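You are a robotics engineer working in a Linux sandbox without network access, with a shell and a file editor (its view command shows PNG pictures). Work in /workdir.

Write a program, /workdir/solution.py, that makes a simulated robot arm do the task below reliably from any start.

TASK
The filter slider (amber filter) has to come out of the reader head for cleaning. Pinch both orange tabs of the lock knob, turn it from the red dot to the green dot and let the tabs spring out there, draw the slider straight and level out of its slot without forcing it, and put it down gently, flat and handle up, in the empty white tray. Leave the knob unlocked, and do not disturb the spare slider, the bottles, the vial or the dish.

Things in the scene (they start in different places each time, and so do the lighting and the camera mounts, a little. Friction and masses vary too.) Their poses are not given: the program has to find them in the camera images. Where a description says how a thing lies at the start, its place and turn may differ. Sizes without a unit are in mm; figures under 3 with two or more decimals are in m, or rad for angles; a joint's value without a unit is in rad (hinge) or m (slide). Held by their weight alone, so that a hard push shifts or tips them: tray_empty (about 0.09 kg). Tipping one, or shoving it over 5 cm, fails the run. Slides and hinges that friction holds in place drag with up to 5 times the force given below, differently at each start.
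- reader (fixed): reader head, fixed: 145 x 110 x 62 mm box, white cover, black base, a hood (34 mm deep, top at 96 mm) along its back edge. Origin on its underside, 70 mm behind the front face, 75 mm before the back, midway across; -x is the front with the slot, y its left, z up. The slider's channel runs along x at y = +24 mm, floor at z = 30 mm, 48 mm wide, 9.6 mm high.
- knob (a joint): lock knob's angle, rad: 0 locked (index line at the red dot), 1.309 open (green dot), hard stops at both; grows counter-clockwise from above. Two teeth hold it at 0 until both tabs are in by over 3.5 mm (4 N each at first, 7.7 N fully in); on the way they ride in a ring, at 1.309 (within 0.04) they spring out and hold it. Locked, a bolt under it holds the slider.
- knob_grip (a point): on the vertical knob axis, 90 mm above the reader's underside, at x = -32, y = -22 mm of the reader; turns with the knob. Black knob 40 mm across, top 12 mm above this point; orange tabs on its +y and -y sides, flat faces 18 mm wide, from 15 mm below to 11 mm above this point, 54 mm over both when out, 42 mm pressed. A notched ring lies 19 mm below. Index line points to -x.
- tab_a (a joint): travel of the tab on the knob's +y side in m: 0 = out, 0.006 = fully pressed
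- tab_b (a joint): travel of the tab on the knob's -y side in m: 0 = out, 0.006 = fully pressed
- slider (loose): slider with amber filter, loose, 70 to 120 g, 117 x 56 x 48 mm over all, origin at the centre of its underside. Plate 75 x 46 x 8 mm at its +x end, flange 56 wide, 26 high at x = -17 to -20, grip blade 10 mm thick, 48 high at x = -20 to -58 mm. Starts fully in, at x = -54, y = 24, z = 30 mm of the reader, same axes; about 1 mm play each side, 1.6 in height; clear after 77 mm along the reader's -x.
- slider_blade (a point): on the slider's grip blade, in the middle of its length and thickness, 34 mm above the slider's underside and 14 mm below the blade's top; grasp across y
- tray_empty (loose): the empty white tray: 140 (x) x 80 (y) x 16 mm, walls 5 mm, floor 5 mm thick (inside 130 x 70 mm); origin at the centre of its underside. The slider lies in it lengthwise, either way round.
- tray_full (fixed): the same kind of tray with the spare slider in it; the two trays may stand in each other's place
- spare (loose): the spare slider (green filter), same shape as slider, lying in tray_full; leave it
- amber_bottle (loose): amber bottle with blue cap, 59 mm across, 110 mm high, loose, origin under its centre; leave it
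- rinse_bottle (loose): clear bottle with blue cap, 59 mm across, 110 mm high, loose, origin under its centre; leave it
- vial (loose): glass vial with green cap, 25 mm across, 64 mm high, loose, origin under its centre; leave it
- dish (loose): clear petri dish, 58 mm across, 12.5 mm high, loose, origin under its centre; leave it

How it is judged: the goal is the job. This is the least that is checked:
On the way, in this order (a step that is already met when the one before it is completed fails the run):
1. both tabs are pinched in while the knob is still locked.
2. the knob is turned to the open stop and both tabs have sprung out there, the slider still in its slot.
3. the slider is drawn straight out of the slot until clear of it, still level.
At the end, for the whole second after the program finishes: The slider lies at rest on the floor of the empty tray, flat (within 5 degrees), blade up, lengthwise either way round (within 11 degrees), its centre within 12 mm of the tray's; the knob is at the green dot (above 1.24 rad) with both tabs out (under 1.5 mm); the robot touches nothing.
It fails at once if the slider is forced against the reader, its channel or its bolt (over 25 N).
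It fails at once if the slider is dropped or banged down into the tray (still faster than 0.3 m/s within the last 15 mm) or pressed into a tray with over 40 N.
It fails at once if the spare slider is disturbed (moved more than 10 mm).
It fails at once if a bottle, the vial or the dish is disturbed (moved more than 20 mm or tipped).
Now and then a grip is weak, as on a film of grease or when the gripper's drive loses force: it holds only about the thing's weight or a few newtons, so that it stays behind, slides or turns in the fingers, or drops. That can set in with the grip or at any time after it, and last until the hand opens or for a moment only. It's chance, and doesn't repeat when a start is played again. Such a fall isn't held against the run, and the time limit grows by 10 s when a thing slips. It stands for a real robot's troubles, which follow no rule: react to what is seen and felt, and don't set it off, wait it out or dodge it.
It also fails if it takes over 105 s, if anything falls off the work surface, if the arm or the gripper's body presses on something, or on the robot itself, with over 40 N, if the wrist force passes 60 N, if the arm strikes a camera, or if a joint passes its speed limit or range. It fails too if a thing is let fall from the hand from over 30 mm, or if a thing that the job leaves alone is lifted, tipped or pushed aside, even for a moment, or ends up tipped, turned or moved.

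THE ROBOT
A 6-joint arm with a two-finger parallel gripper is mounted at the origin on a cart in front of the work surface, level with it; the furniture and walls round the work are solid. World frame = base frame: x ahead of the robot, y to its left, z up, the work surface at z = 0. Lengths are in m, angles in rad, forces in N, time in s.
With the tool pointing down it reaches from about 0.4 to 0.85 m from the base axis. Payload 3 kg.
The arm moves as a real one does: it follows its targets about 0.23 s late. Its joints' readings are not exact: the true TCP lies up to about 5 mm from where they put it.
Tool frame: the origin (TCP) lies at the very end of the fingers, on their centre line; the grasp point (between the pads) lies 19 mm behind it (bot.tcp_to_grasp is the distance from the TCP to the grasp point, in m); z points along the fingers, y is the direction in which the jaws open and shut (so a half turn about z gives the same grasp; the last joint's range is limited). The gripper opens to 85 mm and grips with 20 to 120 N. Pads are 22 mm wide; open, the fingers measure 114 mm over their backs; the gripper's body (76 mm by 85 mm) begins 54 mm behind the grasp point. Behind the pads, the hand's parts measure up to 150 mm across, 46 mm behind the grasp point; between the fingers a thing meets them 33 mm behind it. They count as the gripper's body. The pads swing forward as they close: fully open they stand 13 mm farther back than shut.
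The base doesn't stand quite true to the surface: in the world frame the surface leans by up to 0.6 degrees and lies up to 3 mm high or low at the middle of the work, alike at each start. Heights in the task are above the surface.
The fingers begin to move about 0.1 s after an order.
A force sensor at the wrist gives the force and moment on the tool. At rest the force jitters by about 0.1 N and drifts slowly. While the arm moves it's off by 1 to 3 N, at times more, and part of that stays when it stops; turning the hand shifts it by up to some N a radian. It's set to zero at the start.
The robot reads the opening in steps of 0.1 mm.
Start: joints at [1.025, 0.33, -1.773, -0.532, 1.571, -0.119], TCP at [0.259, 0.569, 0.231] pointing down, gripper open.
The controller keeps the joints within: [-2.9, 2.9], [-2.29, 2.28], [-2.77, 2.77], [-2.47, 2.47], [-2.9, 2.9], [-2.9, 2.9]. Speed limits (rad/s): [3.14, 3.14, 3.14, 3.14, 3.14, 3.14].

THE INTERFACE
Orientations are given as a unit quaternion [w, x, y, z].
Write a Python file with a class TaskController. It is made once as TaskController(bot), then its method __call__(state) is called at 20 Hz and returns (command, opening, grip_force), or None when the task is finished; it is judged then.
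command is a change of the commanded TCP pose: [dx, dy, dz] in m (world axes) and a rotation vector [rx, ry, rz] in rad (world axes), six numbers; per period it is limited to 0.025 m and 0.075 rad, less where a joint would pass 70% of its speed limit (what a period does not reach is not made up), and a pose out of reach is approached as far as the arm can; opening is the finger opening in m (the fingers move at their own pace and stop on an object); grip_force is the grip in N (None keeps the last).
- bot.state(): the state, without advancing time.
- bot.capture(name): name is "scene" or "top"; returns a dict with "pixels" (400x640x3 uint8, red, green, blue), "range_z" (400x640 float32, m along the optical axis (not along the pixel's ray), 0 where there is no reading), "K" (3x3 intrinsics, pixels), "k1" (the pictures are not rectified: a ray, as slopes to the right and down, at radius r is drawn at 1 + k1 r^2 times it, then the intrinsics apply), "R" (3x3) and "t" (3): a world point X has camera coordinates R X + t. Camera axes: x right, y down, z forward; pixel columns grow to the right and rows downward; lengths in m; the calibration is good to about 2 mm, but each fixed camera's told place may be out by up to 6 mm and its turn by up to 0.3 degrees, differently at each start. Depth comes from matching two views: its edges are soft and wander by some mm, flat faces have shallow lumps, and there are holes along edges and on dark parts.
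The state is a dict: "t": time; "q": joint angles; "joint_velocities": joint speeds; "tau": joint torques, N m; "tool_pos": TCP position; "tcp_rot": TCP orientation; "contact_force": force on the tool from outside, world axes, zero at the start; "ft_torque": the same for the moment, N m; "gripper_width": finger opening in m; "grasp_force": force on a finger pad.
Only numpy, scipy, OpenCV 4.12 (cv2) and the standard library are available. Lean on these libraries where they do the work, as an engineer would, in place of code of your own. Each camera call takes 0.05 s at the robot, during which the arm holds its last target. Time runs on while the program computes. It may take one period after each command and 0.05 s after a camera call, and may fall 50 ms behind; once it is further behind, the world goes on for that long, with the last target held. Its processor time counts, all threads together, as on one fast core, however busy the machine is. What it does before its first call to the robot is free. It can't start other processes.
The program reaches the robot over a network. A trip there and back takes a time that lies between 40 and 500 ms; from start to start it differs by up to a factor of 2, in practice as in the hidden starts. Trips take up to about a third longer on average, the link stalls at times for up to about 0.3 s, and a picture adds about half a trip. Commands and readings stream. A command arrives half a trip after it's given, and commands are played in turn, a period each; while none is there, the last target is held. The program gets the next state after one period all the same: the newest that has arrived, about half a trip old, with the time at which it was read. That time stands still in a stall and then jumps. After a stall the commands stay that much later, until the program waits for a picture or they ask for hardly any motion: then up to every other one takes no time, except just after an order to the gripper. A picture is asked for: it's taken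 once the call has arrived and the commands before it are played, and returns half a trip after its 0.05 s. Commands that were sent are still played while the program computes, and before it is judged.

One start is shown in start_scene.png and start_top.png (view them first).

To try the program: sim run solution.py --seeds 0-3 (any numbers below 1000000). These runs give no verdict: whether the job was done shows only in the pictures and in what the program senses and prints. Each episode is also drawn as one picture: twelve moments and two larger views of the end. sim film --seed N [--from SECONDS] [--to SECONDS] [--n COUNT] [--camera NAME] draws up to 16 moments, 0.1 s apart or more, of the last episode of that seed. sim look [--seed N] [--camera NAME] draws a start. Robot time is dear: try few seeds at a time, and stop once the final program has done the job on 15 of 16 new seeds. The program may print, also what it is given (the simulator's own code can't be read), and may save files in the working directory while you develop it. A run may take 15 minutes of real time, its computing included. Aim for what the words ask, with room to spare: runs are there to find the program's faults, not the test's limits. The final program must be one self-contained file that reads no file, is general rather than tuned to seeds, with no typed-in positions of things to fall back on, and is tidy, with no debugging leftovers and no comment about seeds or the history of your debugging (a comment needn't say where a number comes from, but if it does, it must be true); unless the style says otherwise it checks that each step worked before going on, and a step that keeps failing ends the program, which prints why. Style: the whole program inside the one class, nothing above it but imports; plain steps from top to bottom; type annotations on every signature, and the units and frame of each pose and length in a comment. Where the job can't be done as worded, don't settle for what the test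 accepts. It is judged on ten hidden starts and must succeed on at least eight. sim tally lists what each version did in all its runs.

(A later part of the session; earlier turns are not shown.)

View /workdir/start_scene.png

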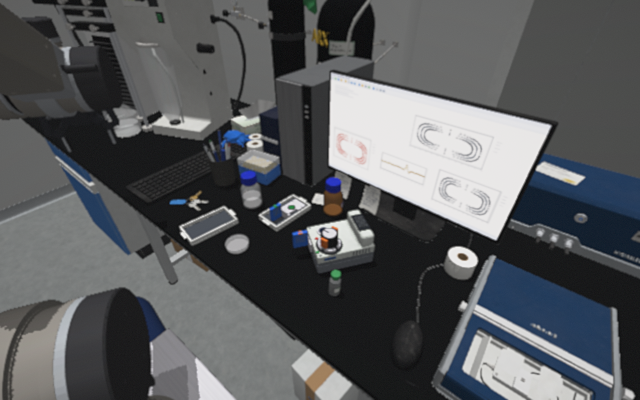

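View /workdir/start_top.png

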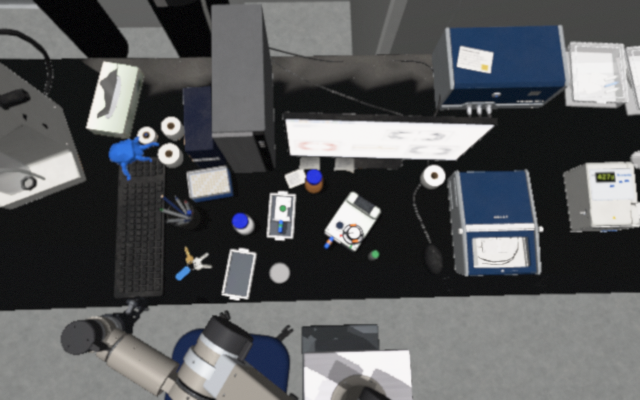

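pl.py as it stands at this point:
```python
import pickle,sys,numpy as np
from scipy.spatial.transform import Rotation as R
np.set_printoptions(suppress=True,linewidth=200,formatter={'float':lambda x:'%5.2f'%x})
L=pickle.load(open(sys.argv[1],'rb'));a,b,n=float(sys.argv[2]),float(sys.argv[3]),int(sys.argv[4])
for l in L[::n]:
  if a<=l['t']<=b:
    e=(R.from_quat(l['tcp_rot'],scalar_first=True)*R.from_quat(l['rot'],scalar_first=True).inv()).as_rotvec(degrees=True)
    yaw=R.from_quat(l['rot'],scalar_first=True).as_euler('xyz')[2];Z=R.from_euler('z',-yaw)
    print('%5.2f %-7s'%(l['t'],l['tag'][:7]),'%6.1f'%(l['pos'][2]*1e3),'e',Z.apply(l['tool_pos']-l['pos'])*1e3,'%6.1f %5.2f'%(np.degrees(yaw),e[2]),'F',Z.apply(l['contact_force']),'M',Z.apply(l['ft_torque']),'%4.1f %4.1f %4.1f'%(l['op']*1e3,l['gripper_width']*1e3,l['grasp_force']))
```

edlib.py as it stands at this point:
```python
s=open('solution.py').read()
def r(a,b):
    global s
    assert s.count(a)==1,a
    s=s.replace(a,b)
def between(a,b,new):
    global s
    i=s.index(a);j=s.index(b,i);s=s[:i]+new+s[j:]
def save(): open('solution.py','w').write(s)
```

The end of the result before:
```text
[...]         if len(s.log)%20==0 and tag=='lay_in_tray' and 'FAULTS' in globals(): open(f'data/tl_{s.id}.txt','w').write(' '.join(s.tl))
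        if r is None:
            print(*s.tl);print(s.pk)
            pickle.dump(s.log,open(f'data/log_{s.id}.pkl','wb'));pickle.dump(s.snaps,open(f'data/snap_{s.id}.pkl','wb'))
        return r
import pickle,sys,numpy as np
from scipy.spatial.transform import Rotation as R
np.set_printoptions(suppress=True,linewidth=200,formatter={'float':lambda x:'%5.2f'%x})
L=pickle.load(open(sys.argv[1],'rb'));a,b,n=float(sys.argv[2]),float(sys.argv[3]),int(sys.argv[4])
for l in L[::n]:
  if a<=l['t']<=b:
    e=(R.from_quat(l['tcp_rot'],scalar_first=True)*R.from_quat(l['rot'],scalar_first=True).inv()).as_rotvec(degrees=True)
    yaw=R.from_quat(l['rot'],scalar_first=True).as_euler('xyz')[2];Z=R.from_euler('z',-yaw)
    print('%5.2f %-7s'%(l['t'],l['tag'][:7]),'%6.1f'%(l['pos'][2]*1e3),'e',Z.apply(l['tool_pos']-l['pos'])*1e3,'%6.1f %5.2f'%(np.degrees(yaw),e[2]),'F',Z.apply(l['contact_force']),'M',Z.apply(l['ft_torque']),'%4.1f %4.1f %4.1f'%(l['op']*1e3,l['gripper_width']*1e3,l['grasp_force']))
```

```bash
cd /workdir && sed -n 640,673p solution.py; python3 - <<'E'
import pickle
L=pickle.load(open('data/log_494_89.pkl','rb'))
last=None
for l in L:
    if l['tag']!=last: print(l['tag'],l['t']);last=l['tag']
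E
python3 pl.py data/log_494_89.pkl 28 50 4; ls -t data | head -20
```

```text
    def wrench(self) -> np.ndarray:
        """Force (N) and moment (N m) on the hand since it last settled, world axes."""
        return self.wrenches[-1] - self.wrench_zero

    def grip_is_weak(self) -> bool:
        return self.state["grasp_force"] < self.LEAST_GRIP

    def hand_is_empty(self) -> bool:
        return self.state["gripper_width"] < 0.005

    # ------------------------------------------------------------------ poses

    def hand_pose(self) -> np.ndarray:
        """The hand's pose as last read."""
        to_bench = self.bench_rot.inv()
        x_axis = (to_bench * Rotation.from_quat(self.state["tcp_rot"], scalar_first=True)).apply([1, 0, 0])
        return np.r_[to_bench.apply(self.state["tool_pos"] - self.bench_origin), self.bearing(x_axis)]

    def hand_for(self, slider: np.ndarray) -> np.ndarray:
        """The hand's pose that puts the held slider at pose `slider`, with the least twist of the wrist."""
        hand = self.compose(slider, self.hold[:3], self.hold[3])
        hand[3] = np.unwrap([self.bearing(hand), hand[3]])[1]
        return hand

    def held_pose(self, hand: np.ndarray) -> np.ndarray:
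        """The held slider's pose with the hand at pose `hand`."""
        return self.compose(hand - [0, 0, 0, self.hold[3]], -self.hold[:3])

    def clearance(self, hand: np.ndarray) -> float:
        """The least gap (m) from the hand at pose `hand`, and the slider in it, to an obstacle."""
        return min(self.gap(hand, self.HAND_BOXES), self.gap(self.held_pose(hand), self.SLIDER_BOXES))

    def gap(self, pose: np.ndarray, boxes: np.ndarray) -> float:
        """The least level gap (m) from `boxes` (mm, frame of `pose`) to obstacles that reach up to them."""
feel_for_knob 0.0
unlock 17.3583
grasp_slider 25.5917
draw_slider 35.7417
end 42.6417
28.22 grasp_s   46.2 e [ 0.45  0.71 13.53]  -51.2 -0.01 F [-2.43 -1.35  0.49] M [ 0.02  0.02 -0.08] 18.0 26.1  0.0
28.41 grasp_s   46.2 e [-0.09  0.49  6.90]  -51.2  0.00 F [-2.62 -1.24 -0.06] M [ 0.03  0.02 -0.06] 18.0 26.1  0.0
28.62 grasp_s   46.2 e [-0.21  0.33  2.03]  -51.2  0.00 F [-2.17 -1.05 -0.23] M [ 0.02  0.04 -0.08] 18.0 21.3  0.0
28.79 grasp_s   46.2 e [-0.23  0.30  0.93]  -51.2  0.01 F [-1.88 -1.10 -0.28] M [ 0.01  0.01 -0.09] 18.0 18.0  0.0
28.98 grasp_s   46.2 e [-0.23  0.31  0.65]  -51.2  0.00 F [-0.05  0.04 -0.02] M [-0.01  0.00 -0.00] 17.6 18.0  0.0
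29.22 grasp_s   46.2 e [-0.24  0.30  0.58]  -51.2  0.01 F [-0.05 -0.00 -0.01] M [ 0.00 -0.02  0.00] 15.8 18.0  0.0
29.43 grasp_s   46.2 e [-0.23  0.30  0.58]  -51.2  0.01 F [-0.05 -0.26  0.05] M [-0.02 -0.00 -0.01] 14.0 18.0  0.0
29.58 grasp_s   46.2 e [-0.24  0.27  0.54]  -51.2  0.01 F [-0.05 -0.12  0.02] M [-0.00  0.00  0.01] 12.1 18.0  0.0
29.79 grasp_s   46.2 e [-0.24  0.29  0.57]  -51.2  0.01 F [ 0.07 -0.02 -0.01] M [ 0.00 -0.02 -0.00] 10.3 16.3  0.0
30.00 grasp_s   46.2 e [-0.26  0.26  0.54]  -51.2  0.00 F [-0.20 -0.14  0.22] M [-0.01 -0.01 -0.02]  8.5 14.5  0.0
30.21 grasp_s   46.2 e [-0.24  0.28  0.55]  -51.2  0.01 F [-0.12 -0.18  0.04] M [ 0.01 -0.00 -0.01]  6.7 12.7  0.0
30.42 grasp_s   46.2 e [-0.24  0.28  0.55]  -51.2  0.01 F [-0.13 -0.43  0.08] M [-0.05 -0.00 -0.02]  0.0 11.1  0.1
30.60 grasp_s   46.2 e [-0.21  0.30  0.58]  -51.2  0.00 F [-0.81 -1.07  4.21] M [-0.10  0.05 -0.07]  0.0  9.8 16.5
30.79 grasp_s   46.3 e [-0.23  0.30  0.56]  -51.2  0.01 F [-1.02 -1.37  4.95] M [-0.16  0.10 -0.05]  0.0  9.8 20.7
31.00 grasp_s   46.3 e [-0.25  0.27  0.53]  -51.2  0.00 F [ 0.18 -0.31  0.09] M [-0.03 -0.04 -0.05]  0.0  9.9  4.3
31.22 grasp_s   46.3 e [-0.24  0.28  0.53]  -51.2  0.00 F [ 0.20 -0.36  0.09] M [-0.03 -0.05 -0.06]  0.0  9.9  4.2
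31.43 grasp_s   46.3 e [-0.24  0.28  0.54]  -51.2  0.01 F [ 0.17 -0.47  0.08] M [-0.03 -0.05 -0.04] 26.0  9.9  4.2
31.62 grasp_s   46.3 e [-0.24  0.27  0.53]  -51.2  0.01 F [ 0.20 -0.27  0.06] M [-0.01 -0.03 -0.01] 26.0  9.9  4.2
31.80 grasp_s   46.3 e [-0.23  0.28  0.53]  -51.2  0.00 F [ 0.18 -0.33  0.07] M [-0.03 -0.03 -0.06] 18.0  9.9  4.2
32.01 grasp_s   46.3 e [-0.24  0.27  0.53]  -51.2  0.01 F [ 0.03 -0.06  0.32] M [ 0.00 -0.02 -0.00] 18.0 25.9  0.0
32.21 grasp_s   46.3 e [-0.24  0.28  0.54]  -51.2  0.01 F [-0.13 -0.08  0.18] M [-0.00 -0.02  0.00] 18.0 26.1  0.0
32.42 grasp_s   46.3 e [-0.26  0.27  0.53]  -51.2  0.01 F [-0.01 -0.10  0.04] M [-0.01 -0.02 -0.00] 18.0 23.6  0.0
32.60 grasp_s   46.3 e [-0.23  0.29  0.55]  -51.2  0.01 F [ 0.01  0.05  0.08] M [-0.01 -0.01 -0.02] 18.0 18.0  0.0
32.78 grasp_s   46.3 e [-0.24  0.27  0.52]  -51.2  0.01 F [ 0.03  0.01  0.07] M [ 0.01 -0.03 -0.01] 18.0 18.0  0.0
33.02 grasp_s   46.3 e [-0.23  0.31  0.55]  -51.2  0.01 F [ 0.07 -0.09  0.03] M [-0.01 -0.02  0.00] 16.2 18.0  0.0
33.21 grasp_s   46.3 e [-0.25  0.30  0.55]  -51.2  0.01 F [-0.07 -0.05  0.05] M [-0.01 -0.00  0.01] 14.4 18.0  0.0
33.42 grasp_s   46.3 e [-0.24  0.28  0.54]  -51.2  0.01 F [-0.09  0.00  0.06] M [-0.00 -0.00 -0.01] 12.6 18.0  0.0
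33.62 grasp_s   46.3 e [-0.24  0.28  0.53]  -51.2  0.00 F [-0.08  0.08  0.06] M [ 0.00  0.00 -0.01] 10.8 16.7  0.0
33.79 grasp_s   46.3 e [-0.24  0.28  0.54]  -51.2  0.01 F [-0.02  0.00  0.06] M [-0.01  0.00 -0.02]  9.0 15.3  0.0
34.01 grasp_s   46.3 e [-0.23  0.28  0.53]  -51.2  0.01 F [ 0.13  0.00  0.06] M [ 0.00  0.00 -0.03]  7.2 13.5  0.0
34.18 grasp_s   46.3 e [-0.25  0.28  0.53]  -51.2  0.01 F [ 0.03 -0.01 -0.02] M [ 0.01  0.00 -0.01]  0.0 12.1  0.0
34.41 grasp_s   46.3 e [-0.24  0.30  0.54]  -51.2  0.00 F [-0.23 -0.09  2.65] M [ 0.05  0.01 -0.05]  0.0 10.1  3.3
34.59 grasp_s   46.3 e [-0.23  0.34  0.56]  -51.2  0.01 F [-2.05 -1.73  8.15] M [-0.19  0.22 -0.12]  0.0  9.8 20.6
34.79 grasp_s   46.3 e [-0.22  0.33  0.51]  -51.2  0.01 F [-2.05 -1.73  8.16] M [-0.20  0.21 -0.11]  0.0  9.8 20.6
34.97 grasp_s   46.4 e [-0.20  0.35  0.49]  -51.2  0.01 F [-2.10 -1.70  8.09] M [-0.21  0.22 -0.11]  0.0  9.8 20.6
35.21 grasp_s   46.7 e [-0.21  0.34  0.16]  -51.2  0.00 F [-2.02 -1.92  8.18] M [-0.20  0.22 -0.10]  0.0  9.8 20.6
35.42 grasp_s   47.0 e [-0.22  0.33 -0.13]  -51.2  0.01 F [-2.10 -1.69  8.01] M [-0.17  0.23 -0.11]  0.0  9.8 20.6
35.53 grasp_s   47.0 e [-0.21  0.37 -0.13]  -51.2  0.01 F [-2.18 -1.77  8.07] M [-0.20  0.21 -0.11]  0.0  9.8 20.6
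35.74 draw_sl   47.0 e [-0.13  0.36 -0.18]  -51.2  0.01 F [-2.21 -1.77  8.18] M [-0.18  0.23 -0.10]  0.0  9.8 20.6
35.97 draw_sl   47.1 e [ 0.24  0.38 -0.20]  -51.2  0.01 F [-2.26 -1.73  8.07] M [-0.19  0.24 -0.11]  0.0  9.8 20.6
36.17 draw_sl   47.1 e [ 0.71  0.38 -0.23]  -51.2  0.01 F [-2.08 -1.63  8.06] M [-0.20  0.21 -0.12]  0.0  9.8 20.6
36.37 draw_sl   47.1 e [ 1.35  0.38 -0.27]  -51.2  0.00 F [-2.18 -1.83  8.04] M [-0.18  0.21 -0.10]  0.0  9.8 20.6
36.62 draw_sl   47.2 e [ 2.12  0.39 -0.32]  -51.2 -0.05 F [-2.12 -1.43  7.88] M [-0.10  0.23 -0.04]  0.0  9.8 20.6
36.83 draw_sl   47.2 e [ 3.06  0.43 -0.35]  -51.2 -0.04 F [ 1.39 -0.91  5.85] M [-0.08 -0.44 -0.08]  0.0  9.8 20.3
37.02 draw_sl   47.2 e [ 3.88  0.55 -0.42]  -51.2 -0.05 F [ 1.98 -0.56  7.82] M [ 0.01 -0.54 -0.17]  0.0  9.8 20.6
37.18 draw_sl   47.3 e [ 3.38  0.43 -0.60]  -51.2 -0.07 F [ 2.78 -0.59 13.59] M [ 0.10 -0.92 -0.10]  0.0  9.8 21.4
37.42 draw_sl   47.3 e [ 2.32  0.36 -0.78]  -51.2 -0.06 F [ 2.56 -0.60 12.28] M [ 0.11 -0.80 -0.07]  0.0  9.8 21.2
37.59 draw_sl   47.4 e [ 1.45  0.39 -0.88]  -51.2 -0.06 F [ 2.83 -0.57 13.88] M [ 0.11 -0.91 -0.09]  0.0  9.8 21.4
37.81 draw_sl   47.4 e [ 0.41  0.36 -1.07]  -51.2 -0.06 F [ 2.30  0.04 13.43] M [ 0.21 -0.89 -0.05]  0.0  9.8 21.4
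38.02 draw_sl   47.5 e [ 0.12  0.29 -1.23]  -51.2 -0.05 F [ 2.69  0.43 12.68] M [ 0.27 -0.89 -0.05]  0.0  9.8 21.3
38.23 draw_sl   47.5 e [ 0.10  0.31 -1.26]  -51.2 -0.05 F [ 2.54  0.11 12.88] M [ 0.21 -0.89 -0.05]  0.0  9.8 21.3
38.33 draw_sl   47.6 e [ 0.09  0.30 -1.34]  -51.2 -0.05 F [ 2.44  0.02 12.94] M [ 0.22 -0.89 -0.04]  0.0  9.8 21.3
38.62 draw_sl   47.7 e [ 0.08  0.30 -1.40]  -51.2 -0.05 F [ 2.59  0.11 12.97] M [ 0.20 -0.90 -0.05]  0.0  9.8 21.3
38.82 draw_sl   47.7 e [ 0.06  0.30 -1.45]  -51.2 -0.05 F [ 2.54  0.04 12.95] M [ 0.22 -0.88 -0.03]  0.0  9.8 21.3
38.98 draw_sl   47.8 e [ 0.06  0.31 -1.50]  -51.2 -0.05 F [ 2.58  0.04 13.01] M [ 0.21 -0.89 -0.04]  0.0  9.8 21.3
39.15 draw_sl   47.8 e [ 0.06  0.29 -1.58]  -51.2 -0.06 F [ 2.53  0.09 12.92] M [ 0.23 -0.88 -0.03]  0.0  9.8 21.3
39.34 draw_sl   47.9 e [ 0.07  0.31 -1.62]  -51.2 -0.05 F [ 2.53  0.04 12.96] M [ 0.21 -0.88 -0.03]  0.0  9.8 21.3
39.58 draw_sl   48.0 e [ 0.05  0.31 -1.69]  -51.2 -0.05 F [ 2.75  0.06 12.96] M [ 0.21 -0.88 -0.02]  0.0  9.8 21.3
39.75 draw_sl   48.0 e [ 0.06  0.32 -1.72]  -51.2 -0.05 F [ 2.56  0.05 12.96] M [ 0.20 -0.90 -0.04]  0.0  9.8 21.3
40.00 draw_sl   48.1 e [ 0.05  0.31 -1.80]  -51.2 -0.05 F [ 2.47  0.07 12.96] M [ 0.23 -0.89 -0.04]  0.0  9.8 21.3
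40.18 draw_sl   48.1 e [ 0.06  0.32 -1.85]  -51.2 -0.05 F [ 2.58  0.10 13.00] M [ 0.21 -0.87 -0.03]  0.0  9.8 21.3
40.38 draw_sl   48.2 e [ 0.04  0.31 -1.91]  -51.2 -0.06 F [ 2.52  0.08 12.91] M [ 0.22 -0.89 -0.04]  0.0  9.8 21.3
40.53 draw_sl   48.2 e [ 0.05  0.33 -1.95]  -51.2 -0.06 F [ 2.54  0.04 12.91] M [ 0.20 -0.90 -0.02]  0.0  9.8 21.3
40.83 draw_sl   48.3 e [ 0.03  0.32 -2.02]  -51.2 -0.05 F [ 2.60  0.19 12.87] M [ 0.22 -0.92 -0.05]  0.0  9.8 21.3
40.98 draw_sl   48.3 e [ 0.03  0.34 -2.07]  -51.2 -0.05 F [ 2.67 -0.06 12.90] M [ 0.20 -0.89 -0.05]  0.0  9.8 21.3
41.21 draw_sl   48.4 e [ 0.09  0.35 -2.00]  -51.2 -0.05 F [ 1.00 -0.21  4.91] M [ 0.05 -0.36 -0.02]  0.0  9.8 20.3
41.39 draw_sl   48.4 e [ 0.16 -0.07 -1.68]  -51.2 -0.05 F [-0.23  0.12 -1.12] M [-0.02  0.03  0.01]  0.0  9.8 19.4
41.60 draw_sl   48.4 e [ 0.63 -0.11 -0.49]  -51.2 -0.05 F [ 0.86  0.32 -5.49] M [ 0.04  0.24  0.02]  0.0  9.8 19.4
41.82 draw_sl   48.4 e [ 1.06 -0.15  0.01]  -51.2 -0.05 F [ 2.02  0.98 -10.24] M [ 0.27  0.03  0.04]  0.0  9.8 19.4
41.98 draw_sl   48.3 e [ 0.65 -0.08  0.13]  -51.2 -0.01 F [ 1.93 -0.50 -13.82] M [ 0.04  0.05  0.01]  0.0  9.8 19.4
42.21 draw_sl   48.2 e [ 0.51 -0.02  0.35]  -51.2  0.05 F [ 2.07 -0.89 -16.70] M [-0.02  0.00  0.00]  0.0  9.8 19.4
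42.37 draw_sl   48.1 e [ 0.31  0.11  0.56]  -51.2  0.08 F [ 2.50 -0.96 -17.10] M [-0.00 -0.07 -0.01]  0.0  9.8 19.3
42.60 draw_sl   48.1 e [-0.16 -0.08  0.58]  -51.2  0.03 F [ 1.78  1.31 -12.03] M [ 0.36 -0.07  0.07]  0.0  9.8 20.1
s1007.pkl
s1002.pkl
snap_494_89.pkl
log_494_89.pkl
snap_612_96.pkl
log_612_96.pkl
tl_612_96.txt
snap_555_84.pkl
log_555_84.pkl
tl_555_84.txt
snap_526_95.pkl
log_526_95.pkl
tl_526_95.txt
snap_587_48.pkl
log_587_48.pkl
tl_587_48.txt
snap_558_67.pkl
log_558_67.pkl
snap_512_99.pkl
log_512_99.pkl
```

```bash
cd /workdir && python3 - <<'E'
import pickle,glob,os,numpy as np
for f in sorted(glob.glob('data/log_*.pkl'),key=os.path.getmtime):
    L=pickle.load(open(f,'rb'))
    D=[l for l in L if l.get('tag')=='draw_slider']
    if not D: continue
    F=np.array([l['contact_force'] for l in D]);e=np.array([l['tool_pos'][2]-l['pos'][2] for l in D])*1e3
    q=np.array([l['q'] for l in D]);k=np.linalg.norm(F,axis=1).argmax()
    print(f,'Fz %.1f %.1f  max %.1f at %.1fs  Fz0 %.1f ez %.2f %.2f'%(F[:,2].min(),F[:,2].max(),np.linalg.norm(F,axis=1).max(),k*.05,F[0,2],e[:140].min(),e[:140].max()),np.round(q[min(140,len(q)-1)]-q[0],3))
E
```

```text
data/log_585_47.pkl Fz -2.6 3.0  max 4.0 at 6.0s  Fz0 3.0 ez -0.30 0.74 [ 0.051 -0.049 -0.243 -0.196  0.     0.051]
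data/log_525_94.pkl Fz -6.5 13.1  max 13.6 at 1.2s  Fz0 4.1 ez -1.78 0.82 [ 0.119 -0.031 -0.166 -0.137  0.     0.119]
data/log_555_67.pkl Fz -2.5 10.1  max 10.3 at 1.2s  Fz0 4.4 ez -0.92 0.78 [ 0.098 -0.041 -0.185 -0.145  0.001  0.097]
data/log_569_87.pkl Fz -1.4 3.3  max 4.0 at 0.2s  Fz0 3.3 ez -0.44 0.83 [ 0.121 -0.041 -0.142 -0.103 -0.001  0.12 ]
data/log_555_85.pkl Fz -1.6 4.5  max 4.6 at 1.9s  Fz0 2.0 ez -0.27 0.74 [ 0.12  -0.035 -0.148 -0.113 -0.     0.12 ]
data/log_500_79.pkl Fz -1.6 4.6  max 5.0 at 0.1s  Fz0 4.4 ez -0.18 1.04 [ 0.1   -0.016 -0.167 -0.153 -0.001  0.1  ]
data/log_575_95.pkl Fz -1.6 3.4  max 3.7 at 0.8s  Fz0 3.3 ez -0.19 0.75 [ 0.126 -0.033 -0.085 -0.053 -0.001  0.125]
data/log_518_94.pkl Fz -1.9 3.8  max 3.9 at 0.7s  Fz0 3.8 ez -0.21 0.63 [ 0.13  -0.035 -0.106 -0.072 -0.001  0.129]
data/log_492_61.pkl Fz -6.1 3.9  max 7.3 at 5.2s  Fz0 3.0 ez -0.27 1.68 [ 0.125  0.004 -0.165 -0.17   0.     0.124]
data/log_551_85.pkl Fz -1.4 3.8  max 4.0 at 0.5s  Fz0 3.7 ez -0.17 0.63 [ 0.106 -0.049 -0.166 -0.117  0.     0.106]
data/log_512_99.pkl Fz -1.6 3.0  max 3.3 at 5.9s  Fz0 2.7 ez -0.20 0.74 [ 0.151 -0.018 -0.067 -0.05  -0.     0.15 ]
data/log_558_67.pkl Fz -5.3 4.4  max 5.5 at 6.9s  Fz0 3.4 ez -0.16 0.76 [ 0.037 -0.021 -0.079 -0.057  0.     0.037]
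data/log_587_48.pkl Fz -1.3 3.2  max 3.3 at 0.6s  Fz0 2.9 ez -0.28 1.14 [ 0.051 -0.049 -0.239 -0.192  0.     0.05 ]
data/log_526_95.pkl Fz -1.7 9.4  max 9.7 at 9.3s  Fz0 -0.2 ez -0.24 0.52 [-0.    -0.003 -0.     0.003 -0.    -0.   ]
data/log_555_84.pkl Fz -2.2 4.5  max 4.6 at 1.9s  Fz0 2.3 ez -0.26 1.01 [ 0.116 -0.035 -0.145 -0.111 -0.     0.115]
data/log_612_96.pkl Fz -1.4 1.5  max 3.1 at 6.3s  Fz0 0.4 ez -0.76 0.75 [ 0.108 -0.047 -0.13  -0.085  0.     0.108]
data/log_494_89.pkl Fz -17.2 14.3  max 17.4 at 6.5s  Fz0 8.2 ez -2.11 0.58 [ 0.011 -0.01  -0.007  0.004 -0.001  0.01 ]
```

```bash
cd /workdir && python3 - <<'E'
from edlib import *
r("""            if np.linalg.norm(self.wrench()[:3]) < 10.0:
                speed =""","""            force = self.wrench()[:3]
            if abs(force @ out) < 10.0 and np.linalg.norm(force) < 18.0:
                speed =""")
r("bound_for > 5.0","bound_for > 8.0")
r("""    DEEP_GRIP = np.array([-0.0345, 0.0, 0.012])  # m, slider frame: the TCP, with the whole pads on the blade
    HIGH_GRIP = np.array([-0.0345, 0.0, 0.029])  # m, slider frame: the TCP, where a bottle stands close
""","""    SLOT_GRIPS = np.array([  # m, slider frame: the TCP, the firmest hold first; higher ones pass a bottle
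        (-0.0345, 0.0, 0.012), (-0.0345, 0.0, 0.029), (-0.0345, 0.0, 0.0365)])
""")
r("self.DEEP_GRIP, self.DRAWS[0]","self.SLOT_GRIPS[0], self.DRAWS[0]")
r("for grip in (self.DEEP_GRIP, self.HIGH_GRIP)","for grip in self.SLOT_GRIPS")
save()
E
grep -n "DEEP_GRIP\|HIGH_GRIP" *.py | cut -c1-120; cat v7.py
```

```text
dev.py:49:    DEEP_GRIP = np.array([-0.0345, 0.0, 0.012])  # m, slider frame: the TCP, with the whole pads on the blade
dev.py:50:    HIGH_GRIP = np.array([-0.0345, 0.0, 0.029])  # m, slider frame: the TCP, where a bottle stands close
dev.py:100:        self.slot_grip, self.full_draw = self.DEEP_GRIP, self.DRAWS[0]  # m, slider frame; m
dev.py:210:        options = [(grip, draw) for grip in (self.DEEP_GRIP, self.HIGH_GRIP) for draw in self.DRAWS]
sol_dbg.py:46:    DEEP_GRIP = np.array([-0.0345, 0.0, 0.012])  # m, slider frame: the TCP, with the whole pads on the bl
sol_dbg.py:47:    HIGH_GRIP = np.array([-0.0345, 0.0, 0.029])  # m, slider frame: the TCP, where a bottle stands close
sol_dbg.py:97:        self.slot_grip, self.full_draw = self.DEEP_GRIP, self.DRAWS[0]  # m, slider frame; m
sol_dbg.py:209:        options = [(grip, draw) for grip in (self.DEEP_GRIP, self.HIGH_GRIP) for draw in self.DRAWS]
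from u import *
from multiprocessing import Pool
from solution import TaskController as T
np.set_printoptions(precision=0,suppress=True,linewidth=200);k=[1e3,1e3,1e3,57.3]
class Bot:
    def __init__(s,d):s.d=d
    def state(s):return s.d['st']
    def capture(s,n):return dict(s.d[n][0])
def one(i):
    p=T(Bot(load(i)));msg=''
    try: p.survey();p.plan_pull()
    except RuntimeError as e: msg=str(e)
    p.hold=np.r_[p.slot_grip,0];v=p.look('top')
    sl=p.compose(p.reader,p.SLOT-[p.full_draw,0,0]);ex=p.hand_for(sl)
    o=p.obstacles
    txt=' '.join(map(str,(i,p.reader*k,p.tray*k,p.slot_grip[2],p.full_draw,'pull %.1f hand %.1f tray %.1f'%(p.pull_clearance(p.full_draw)*1e3,p.gap(ex,p.HAND_BOXES)*1e3,p.clearance(p.pose_over_tray())*1e3),[int((o[:,2]==z).sum()) for z in(.11,.064,.053)],msg)))
    im=ortho(v,.55,.1,-np.pi/2,.016,.36,.24,.0008)[...,::-1].copy()
    f=lambda q:(round((.46-q[1])/.0008),round((.79-q[0])/.0008))
    box=lambda P,b:np.array([f(q) for q in p.place(P,np.array([[b[0],b[2],0],[b[0],b[3],0],[b[1],b[3],0],[b[1],b[2],0]])/1e3)])
    cv2.polylines(im,[box(p.tray,(-70,70,-40,40))]+[box(sl,b) for b in p.SLIDER_BOXES],True,(0,0,255));cv2.putText(im,str(i),(0,210),0,.7,(0,255,255))
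    for c in o: cv2.circle(im,f(c),round(c[3]/.0008),(0,255,255))
    return txt,im
R=Pool(4).map(one,[1002,1007])
for t,_ in R:print(t)
cv2.imwrite('pics/a.png',grid([r[1] for r in R],2))
```

```bash
cd /workdir && grep -n "SLOT_GRIPS\|bound_for >" solution.py; sed -i 's/\[1002,1007\])/list(range(60))+[1002,1007])/; /^cv2.imwrite/d' v7.py && timeout 900 python3 v7.py | grep -v " 0.012 0.084 "
```

```text
49:    SLOT_GRIPS = np.array([  # m, slider frame: the TCP, the firmest hold first; higher ones pass a bottle
100:        self.slot_grip, self.full_draw = self.SLOT_GRIPS[0], self.DRAWS[0]  # m, slider frame; m
210:        options = [(grip, draw) for grip in self.SLOT_GRIPS for draw in self.DRAWS]
413:            if bound_for > 8.0:
6 [ 501. -108.    0.  -45.] [449. 248.   0.  14.] 0.012 0.0785 pull 2.4 hand 6.4 tray 61.8 [2, 1, 369] 
7 [570. -51.   0. -50.] [567. 249.   0.  -9.] 0.029 0.084 pull 12.9 hand 12.9 tray 17.1 [2, 1, 393] 
14 [541.  38.   0. -30.] [645. 147.   0. -18.] 0.029 0.084 pull 18.8 hand 24.9 tray 155.3 [1, 1, 721] 
18 [575.  30.   0. -55.] [571. 266.   0.   9.] 0.0365 0.0785 pull 3.7 hand 3.7 tray 56.0 [2, 1, 527] 
21 [598.  53.   0. -55.] [462. 373.   0.   7.] 0.012 0.0785 pull 9.1 hand 12.4 tray 42.5 [3, 1, 487] 
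22 [ 528. -132.    0.  -37.] [563. 241.   0. -18.] 0.012 0.0785 pull 8.0 hand 8.0 tray 13.5 [3, 1, 807] 
23 [518. -38.   0. -54.] [598. 169.   0.  -6.] 0.0365 0.084 pull 11.1 hand 11.1 tray 50.3 [2, 1, 416] 
29 [ 551. -109.    0.  -49.] [545. 140.   0.   5.] 0.029 0.084 pull 110.1 hand 128.3 tray 9.6 [2, 1, 435] 
49 [591.  22.   0. -38.] [629. 264.   0.   5.] 0.012 0.0785 pull -10.9 hand -9.1 tray 85.3 [2, 1, 461] something stands in the slider's way and would be pushed aside
54 [556.  20.   0. -39.] [642. 189.   0.   9.] 0.029 0.084 pull 17.5 hand 24.7 tray 28.6 [2, 1, 367] 
1002 [589. -67.   0. -45.] [526. 312.   0.  -6.] 0.0365 0.0785 pull 5.7 hand 5.7 tray 68.4 [2, 1, 367]
```

```bash
cd /workdir && cat solution.py tail.py > dev.py; sim run dev.py --seeds 1002,1007,18; sim tally | tail -12
```

```text
seed 1002: ran (62.83 s, 2.27 s of it while the program computed)
  peaks (forces smoothed over 0.04 s; joint_speed as a share of its limit): {'wrist_N': 23.67, 'joint_speed': 0.42}
  printed:
    id 588_78 [588.9 -67.3   0.  -45. ] [525.8 312.2   0.   -6. ]
    in tray [0.5 2.4] 0.3 traymoved [-1.7 -1.   0.  -0. ] felt [3.  3.4]
    Done: the slider lies in the tray and the knob is unlocked.
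    grip36 draw78.5 feel_f@0 unlock@17 grasp_@25 draw_s@31 [lag0.57 sink0.0 sag-0.0] lay_in@39 [lag3.68 sink0.7 sag-0.0] z6.2 releas@55 locate@57 end@60
    {'feel_f': 15, 'unlock': 23, 'grasp_': 4, 'draw_s': 4, 'lay_in': 4, 'releas': 10, 'locate': 2, 'end': 2}
seed 1007: ran (73.21 s, 2.54 s of it while the program computed)
  peaks (forces smoothed over 0.04 s; joint_speed as a share of its limit): {'wrist_N': 19.56, 'joint_speed': 0.43}
  printed:
    id 494_89 [494.7  58.4   0.  -51.2] [642.9 151.9   0.   -0.9]
    The grip went weak in the slot; gripping again.
    The grip on the blade is weak; gripping again.
    in tray [ 1.6 -1.4] 0.6 traymoved [-0.6  0.1  0.   0.3] felt [2.2 4.8]
    Done: the slider lies in the tray and the knob is unlocked.
    grip12 draw84.0 feel_f@0 unlock@17 grasp_@26 draw_s@32 [lag0.56 sink0.0 sag-0.0] lay_in@49 [lag-1.95 sink0.0 sag-0.0] z6.5 releas@65 locate@67 end@70
    {'feel_f': 16, 'unlock': 22, 'grasp_': 5, 'draw_s': 5, 'lay_in': 8, 'releas': 16, 'locate': 2, 'end': 3}
seed 18: ran (65.35 s, 3.69 s of it while the program computed)
  peaks (forces smoothed over 0.04 s; joint_speed as a share of its limit): {'wrist_N': 17.04, 'joint_speed': 0.42}
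  printed:
    id 575_95 [575.2  30.    0.  -55. ] [571.3 266.2   0.    9.4]
    in tray [1.7 1.4] 0.3 traymoved [-1.3 -0.9  0.   0. ] felt [0.9 1.7]
    Done: the slider lies in the tray and the knob is unlocked.
    grip36 draw78.5 feel_f@0 unlock@19 grasp_@28 draw_s@34 [lag-1.36 sink0.0 sag-0.0] lay_in@41 [lag2.50 sink0.4 sag-0.0] z5.5 releas@58 locate@59 end@62
    {'feel_f': 10, 'unlock': 18, 'grasp_': 3, 'draw_s': 3, 'lay_in': 4, 'releas': 11, 'locate': 2, 'end': 1}
seed 18 drawn, picture: /workdir/pics/film_103_18.png
seed 1002 drawn, picture: /workdir/pics/film_103_1002.png
seed 1007 drawn, picture: /workdir/pics/film_103_1007.png
3 run
version 3, dev.py: 2 runs, on seeds 1-2; peak wrist force 45 N, highest fall 0 mm, largest shift of a thing to be left alone 0 mm
version 4, dev.py: 3 runs, on seeds 1-3; peak wrist force 34 N, highest fall 0 mm, largest shift of a thing to be left alone 0 mm
version 5, dev.py: 4 runs, on seeds 4-7; peak wrist force 28 N, highest fall 0 mm, largest shift of a thing to be left alone 3 mm
version 6, dev.py: 4 runs, on seeds 4-7; peak wrist force 28 N, highest fall 0 mm, largest shift of a thing to be left alone 6 mm
version 7, grab.py: 56 runs, on seeds 6-59,1002,1007; peak wrist force 0 N, highest fall 0 mm, largest shift of a thing to be left alone 0 mm
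version 8, dev.py: 5 runs, on seeds 6,18,23,26,29; peak wrist force 33 N, highest fall 0 mm, largest shift of a thing to be left alone 0 mm
version 9, dev.py: 6 runs, on seeds 0-5; peak wrist force 61 N, highest fall 135 mm, largest shift of a thing to be left alone 0 mm
version 10, dev.py: 4 runs, on seeds 1-2,4-5; peak wrist force 29 N, highest fall 122 mm, largest shift of a thing to be left alone 0 mm
version 11, solution.py: 8 runs, on seeds 1000-1007; peak wrist force 27 N, highest fall 0 mm, largest shift of a thing to be left alone 0 mm
version 12, dev.py: 1 runs, on seeds 1007; peak wrist force 20 N, highest fall 0 mm, largest shift of a thing to be left alone 0 mm
version 13, dev.py: 3 runs, on seeds 18,1002,1007; peak wrist force 24 N, highest fall 0 mm, largest shift of a thing to be left alone 0 mm
The program as it stands hasn't run.
```

View /workdir/pics/film_103_1002.png

```bash
cd /workdir && awk 'length>120' solution.py; grep -n -i "seed\|debug\|pickle\|open(" solution.py; python3 -m pyflakes solution.py 2>&1 | head -3; python3 - <<'E'
import ast,re
s=open('solution.py').read();t=ast.parse(s)
for n in ast.walk(t):
    if isinstance(n,ast.FunctionDef):
        if n.returns is None or any(a.annotation is None and a.arg!='self' for a in n.args.args): print('ann',n.name)
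        if len(re.findall(r'\b'+n.name+r'\b',s))<2: print('unused',n.name)
for c in set(re.findall(r'\b[A-Z][A-Z_]{2,}\b',s)):
    if len(re.findall(r'\b'+c+r'\b',s))<2: print('const',c)
E
```

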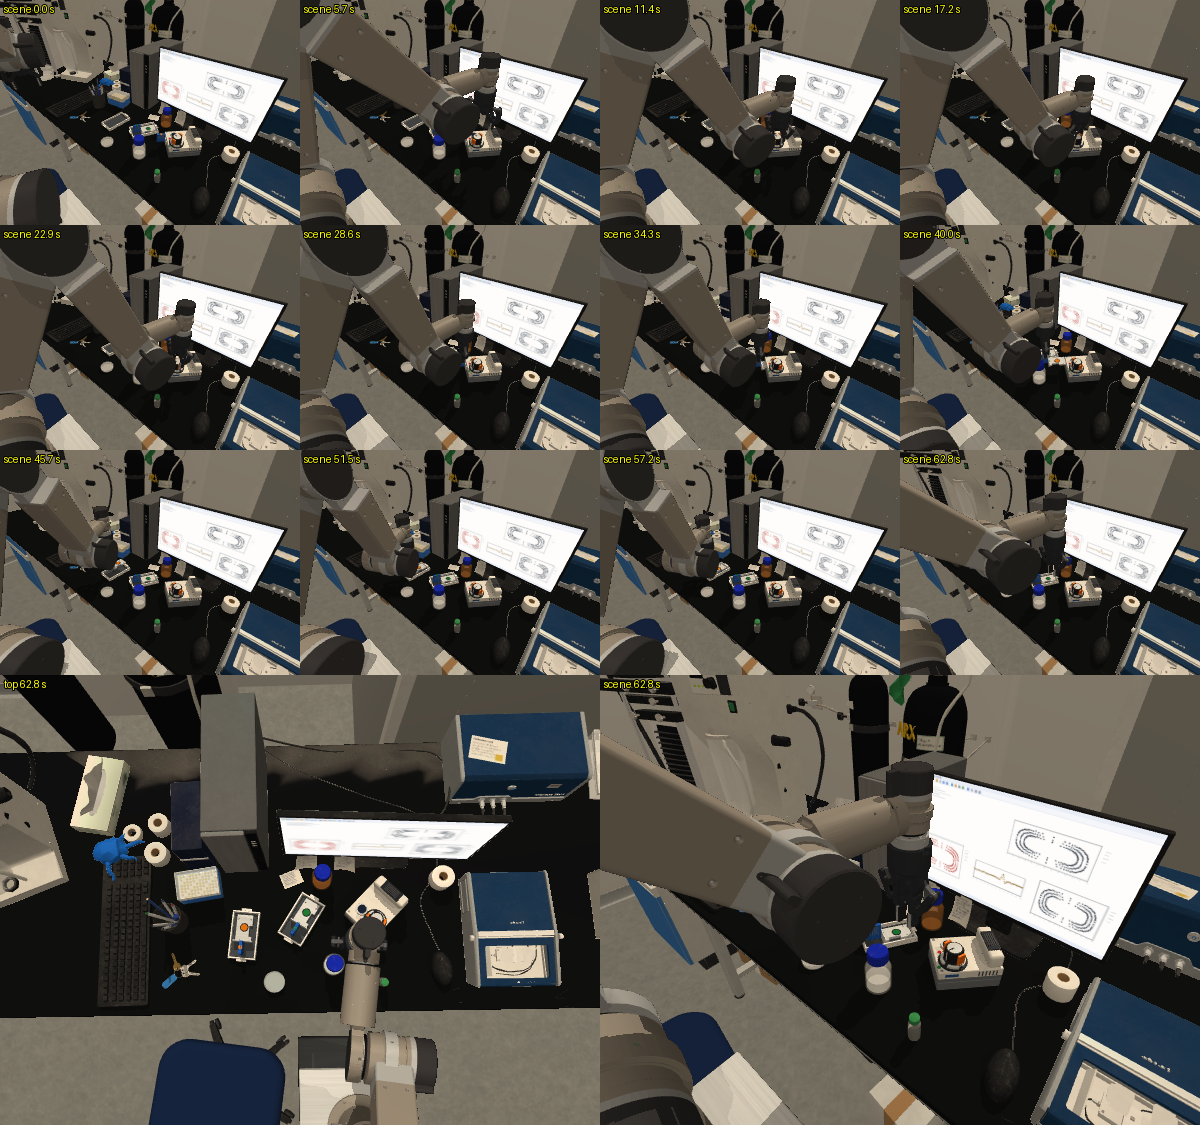

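```text
unused __init__
unused __call__
const INTER_AREA
const MORPH_TOPHAT
const TM_CCOEFF_NORMED
```

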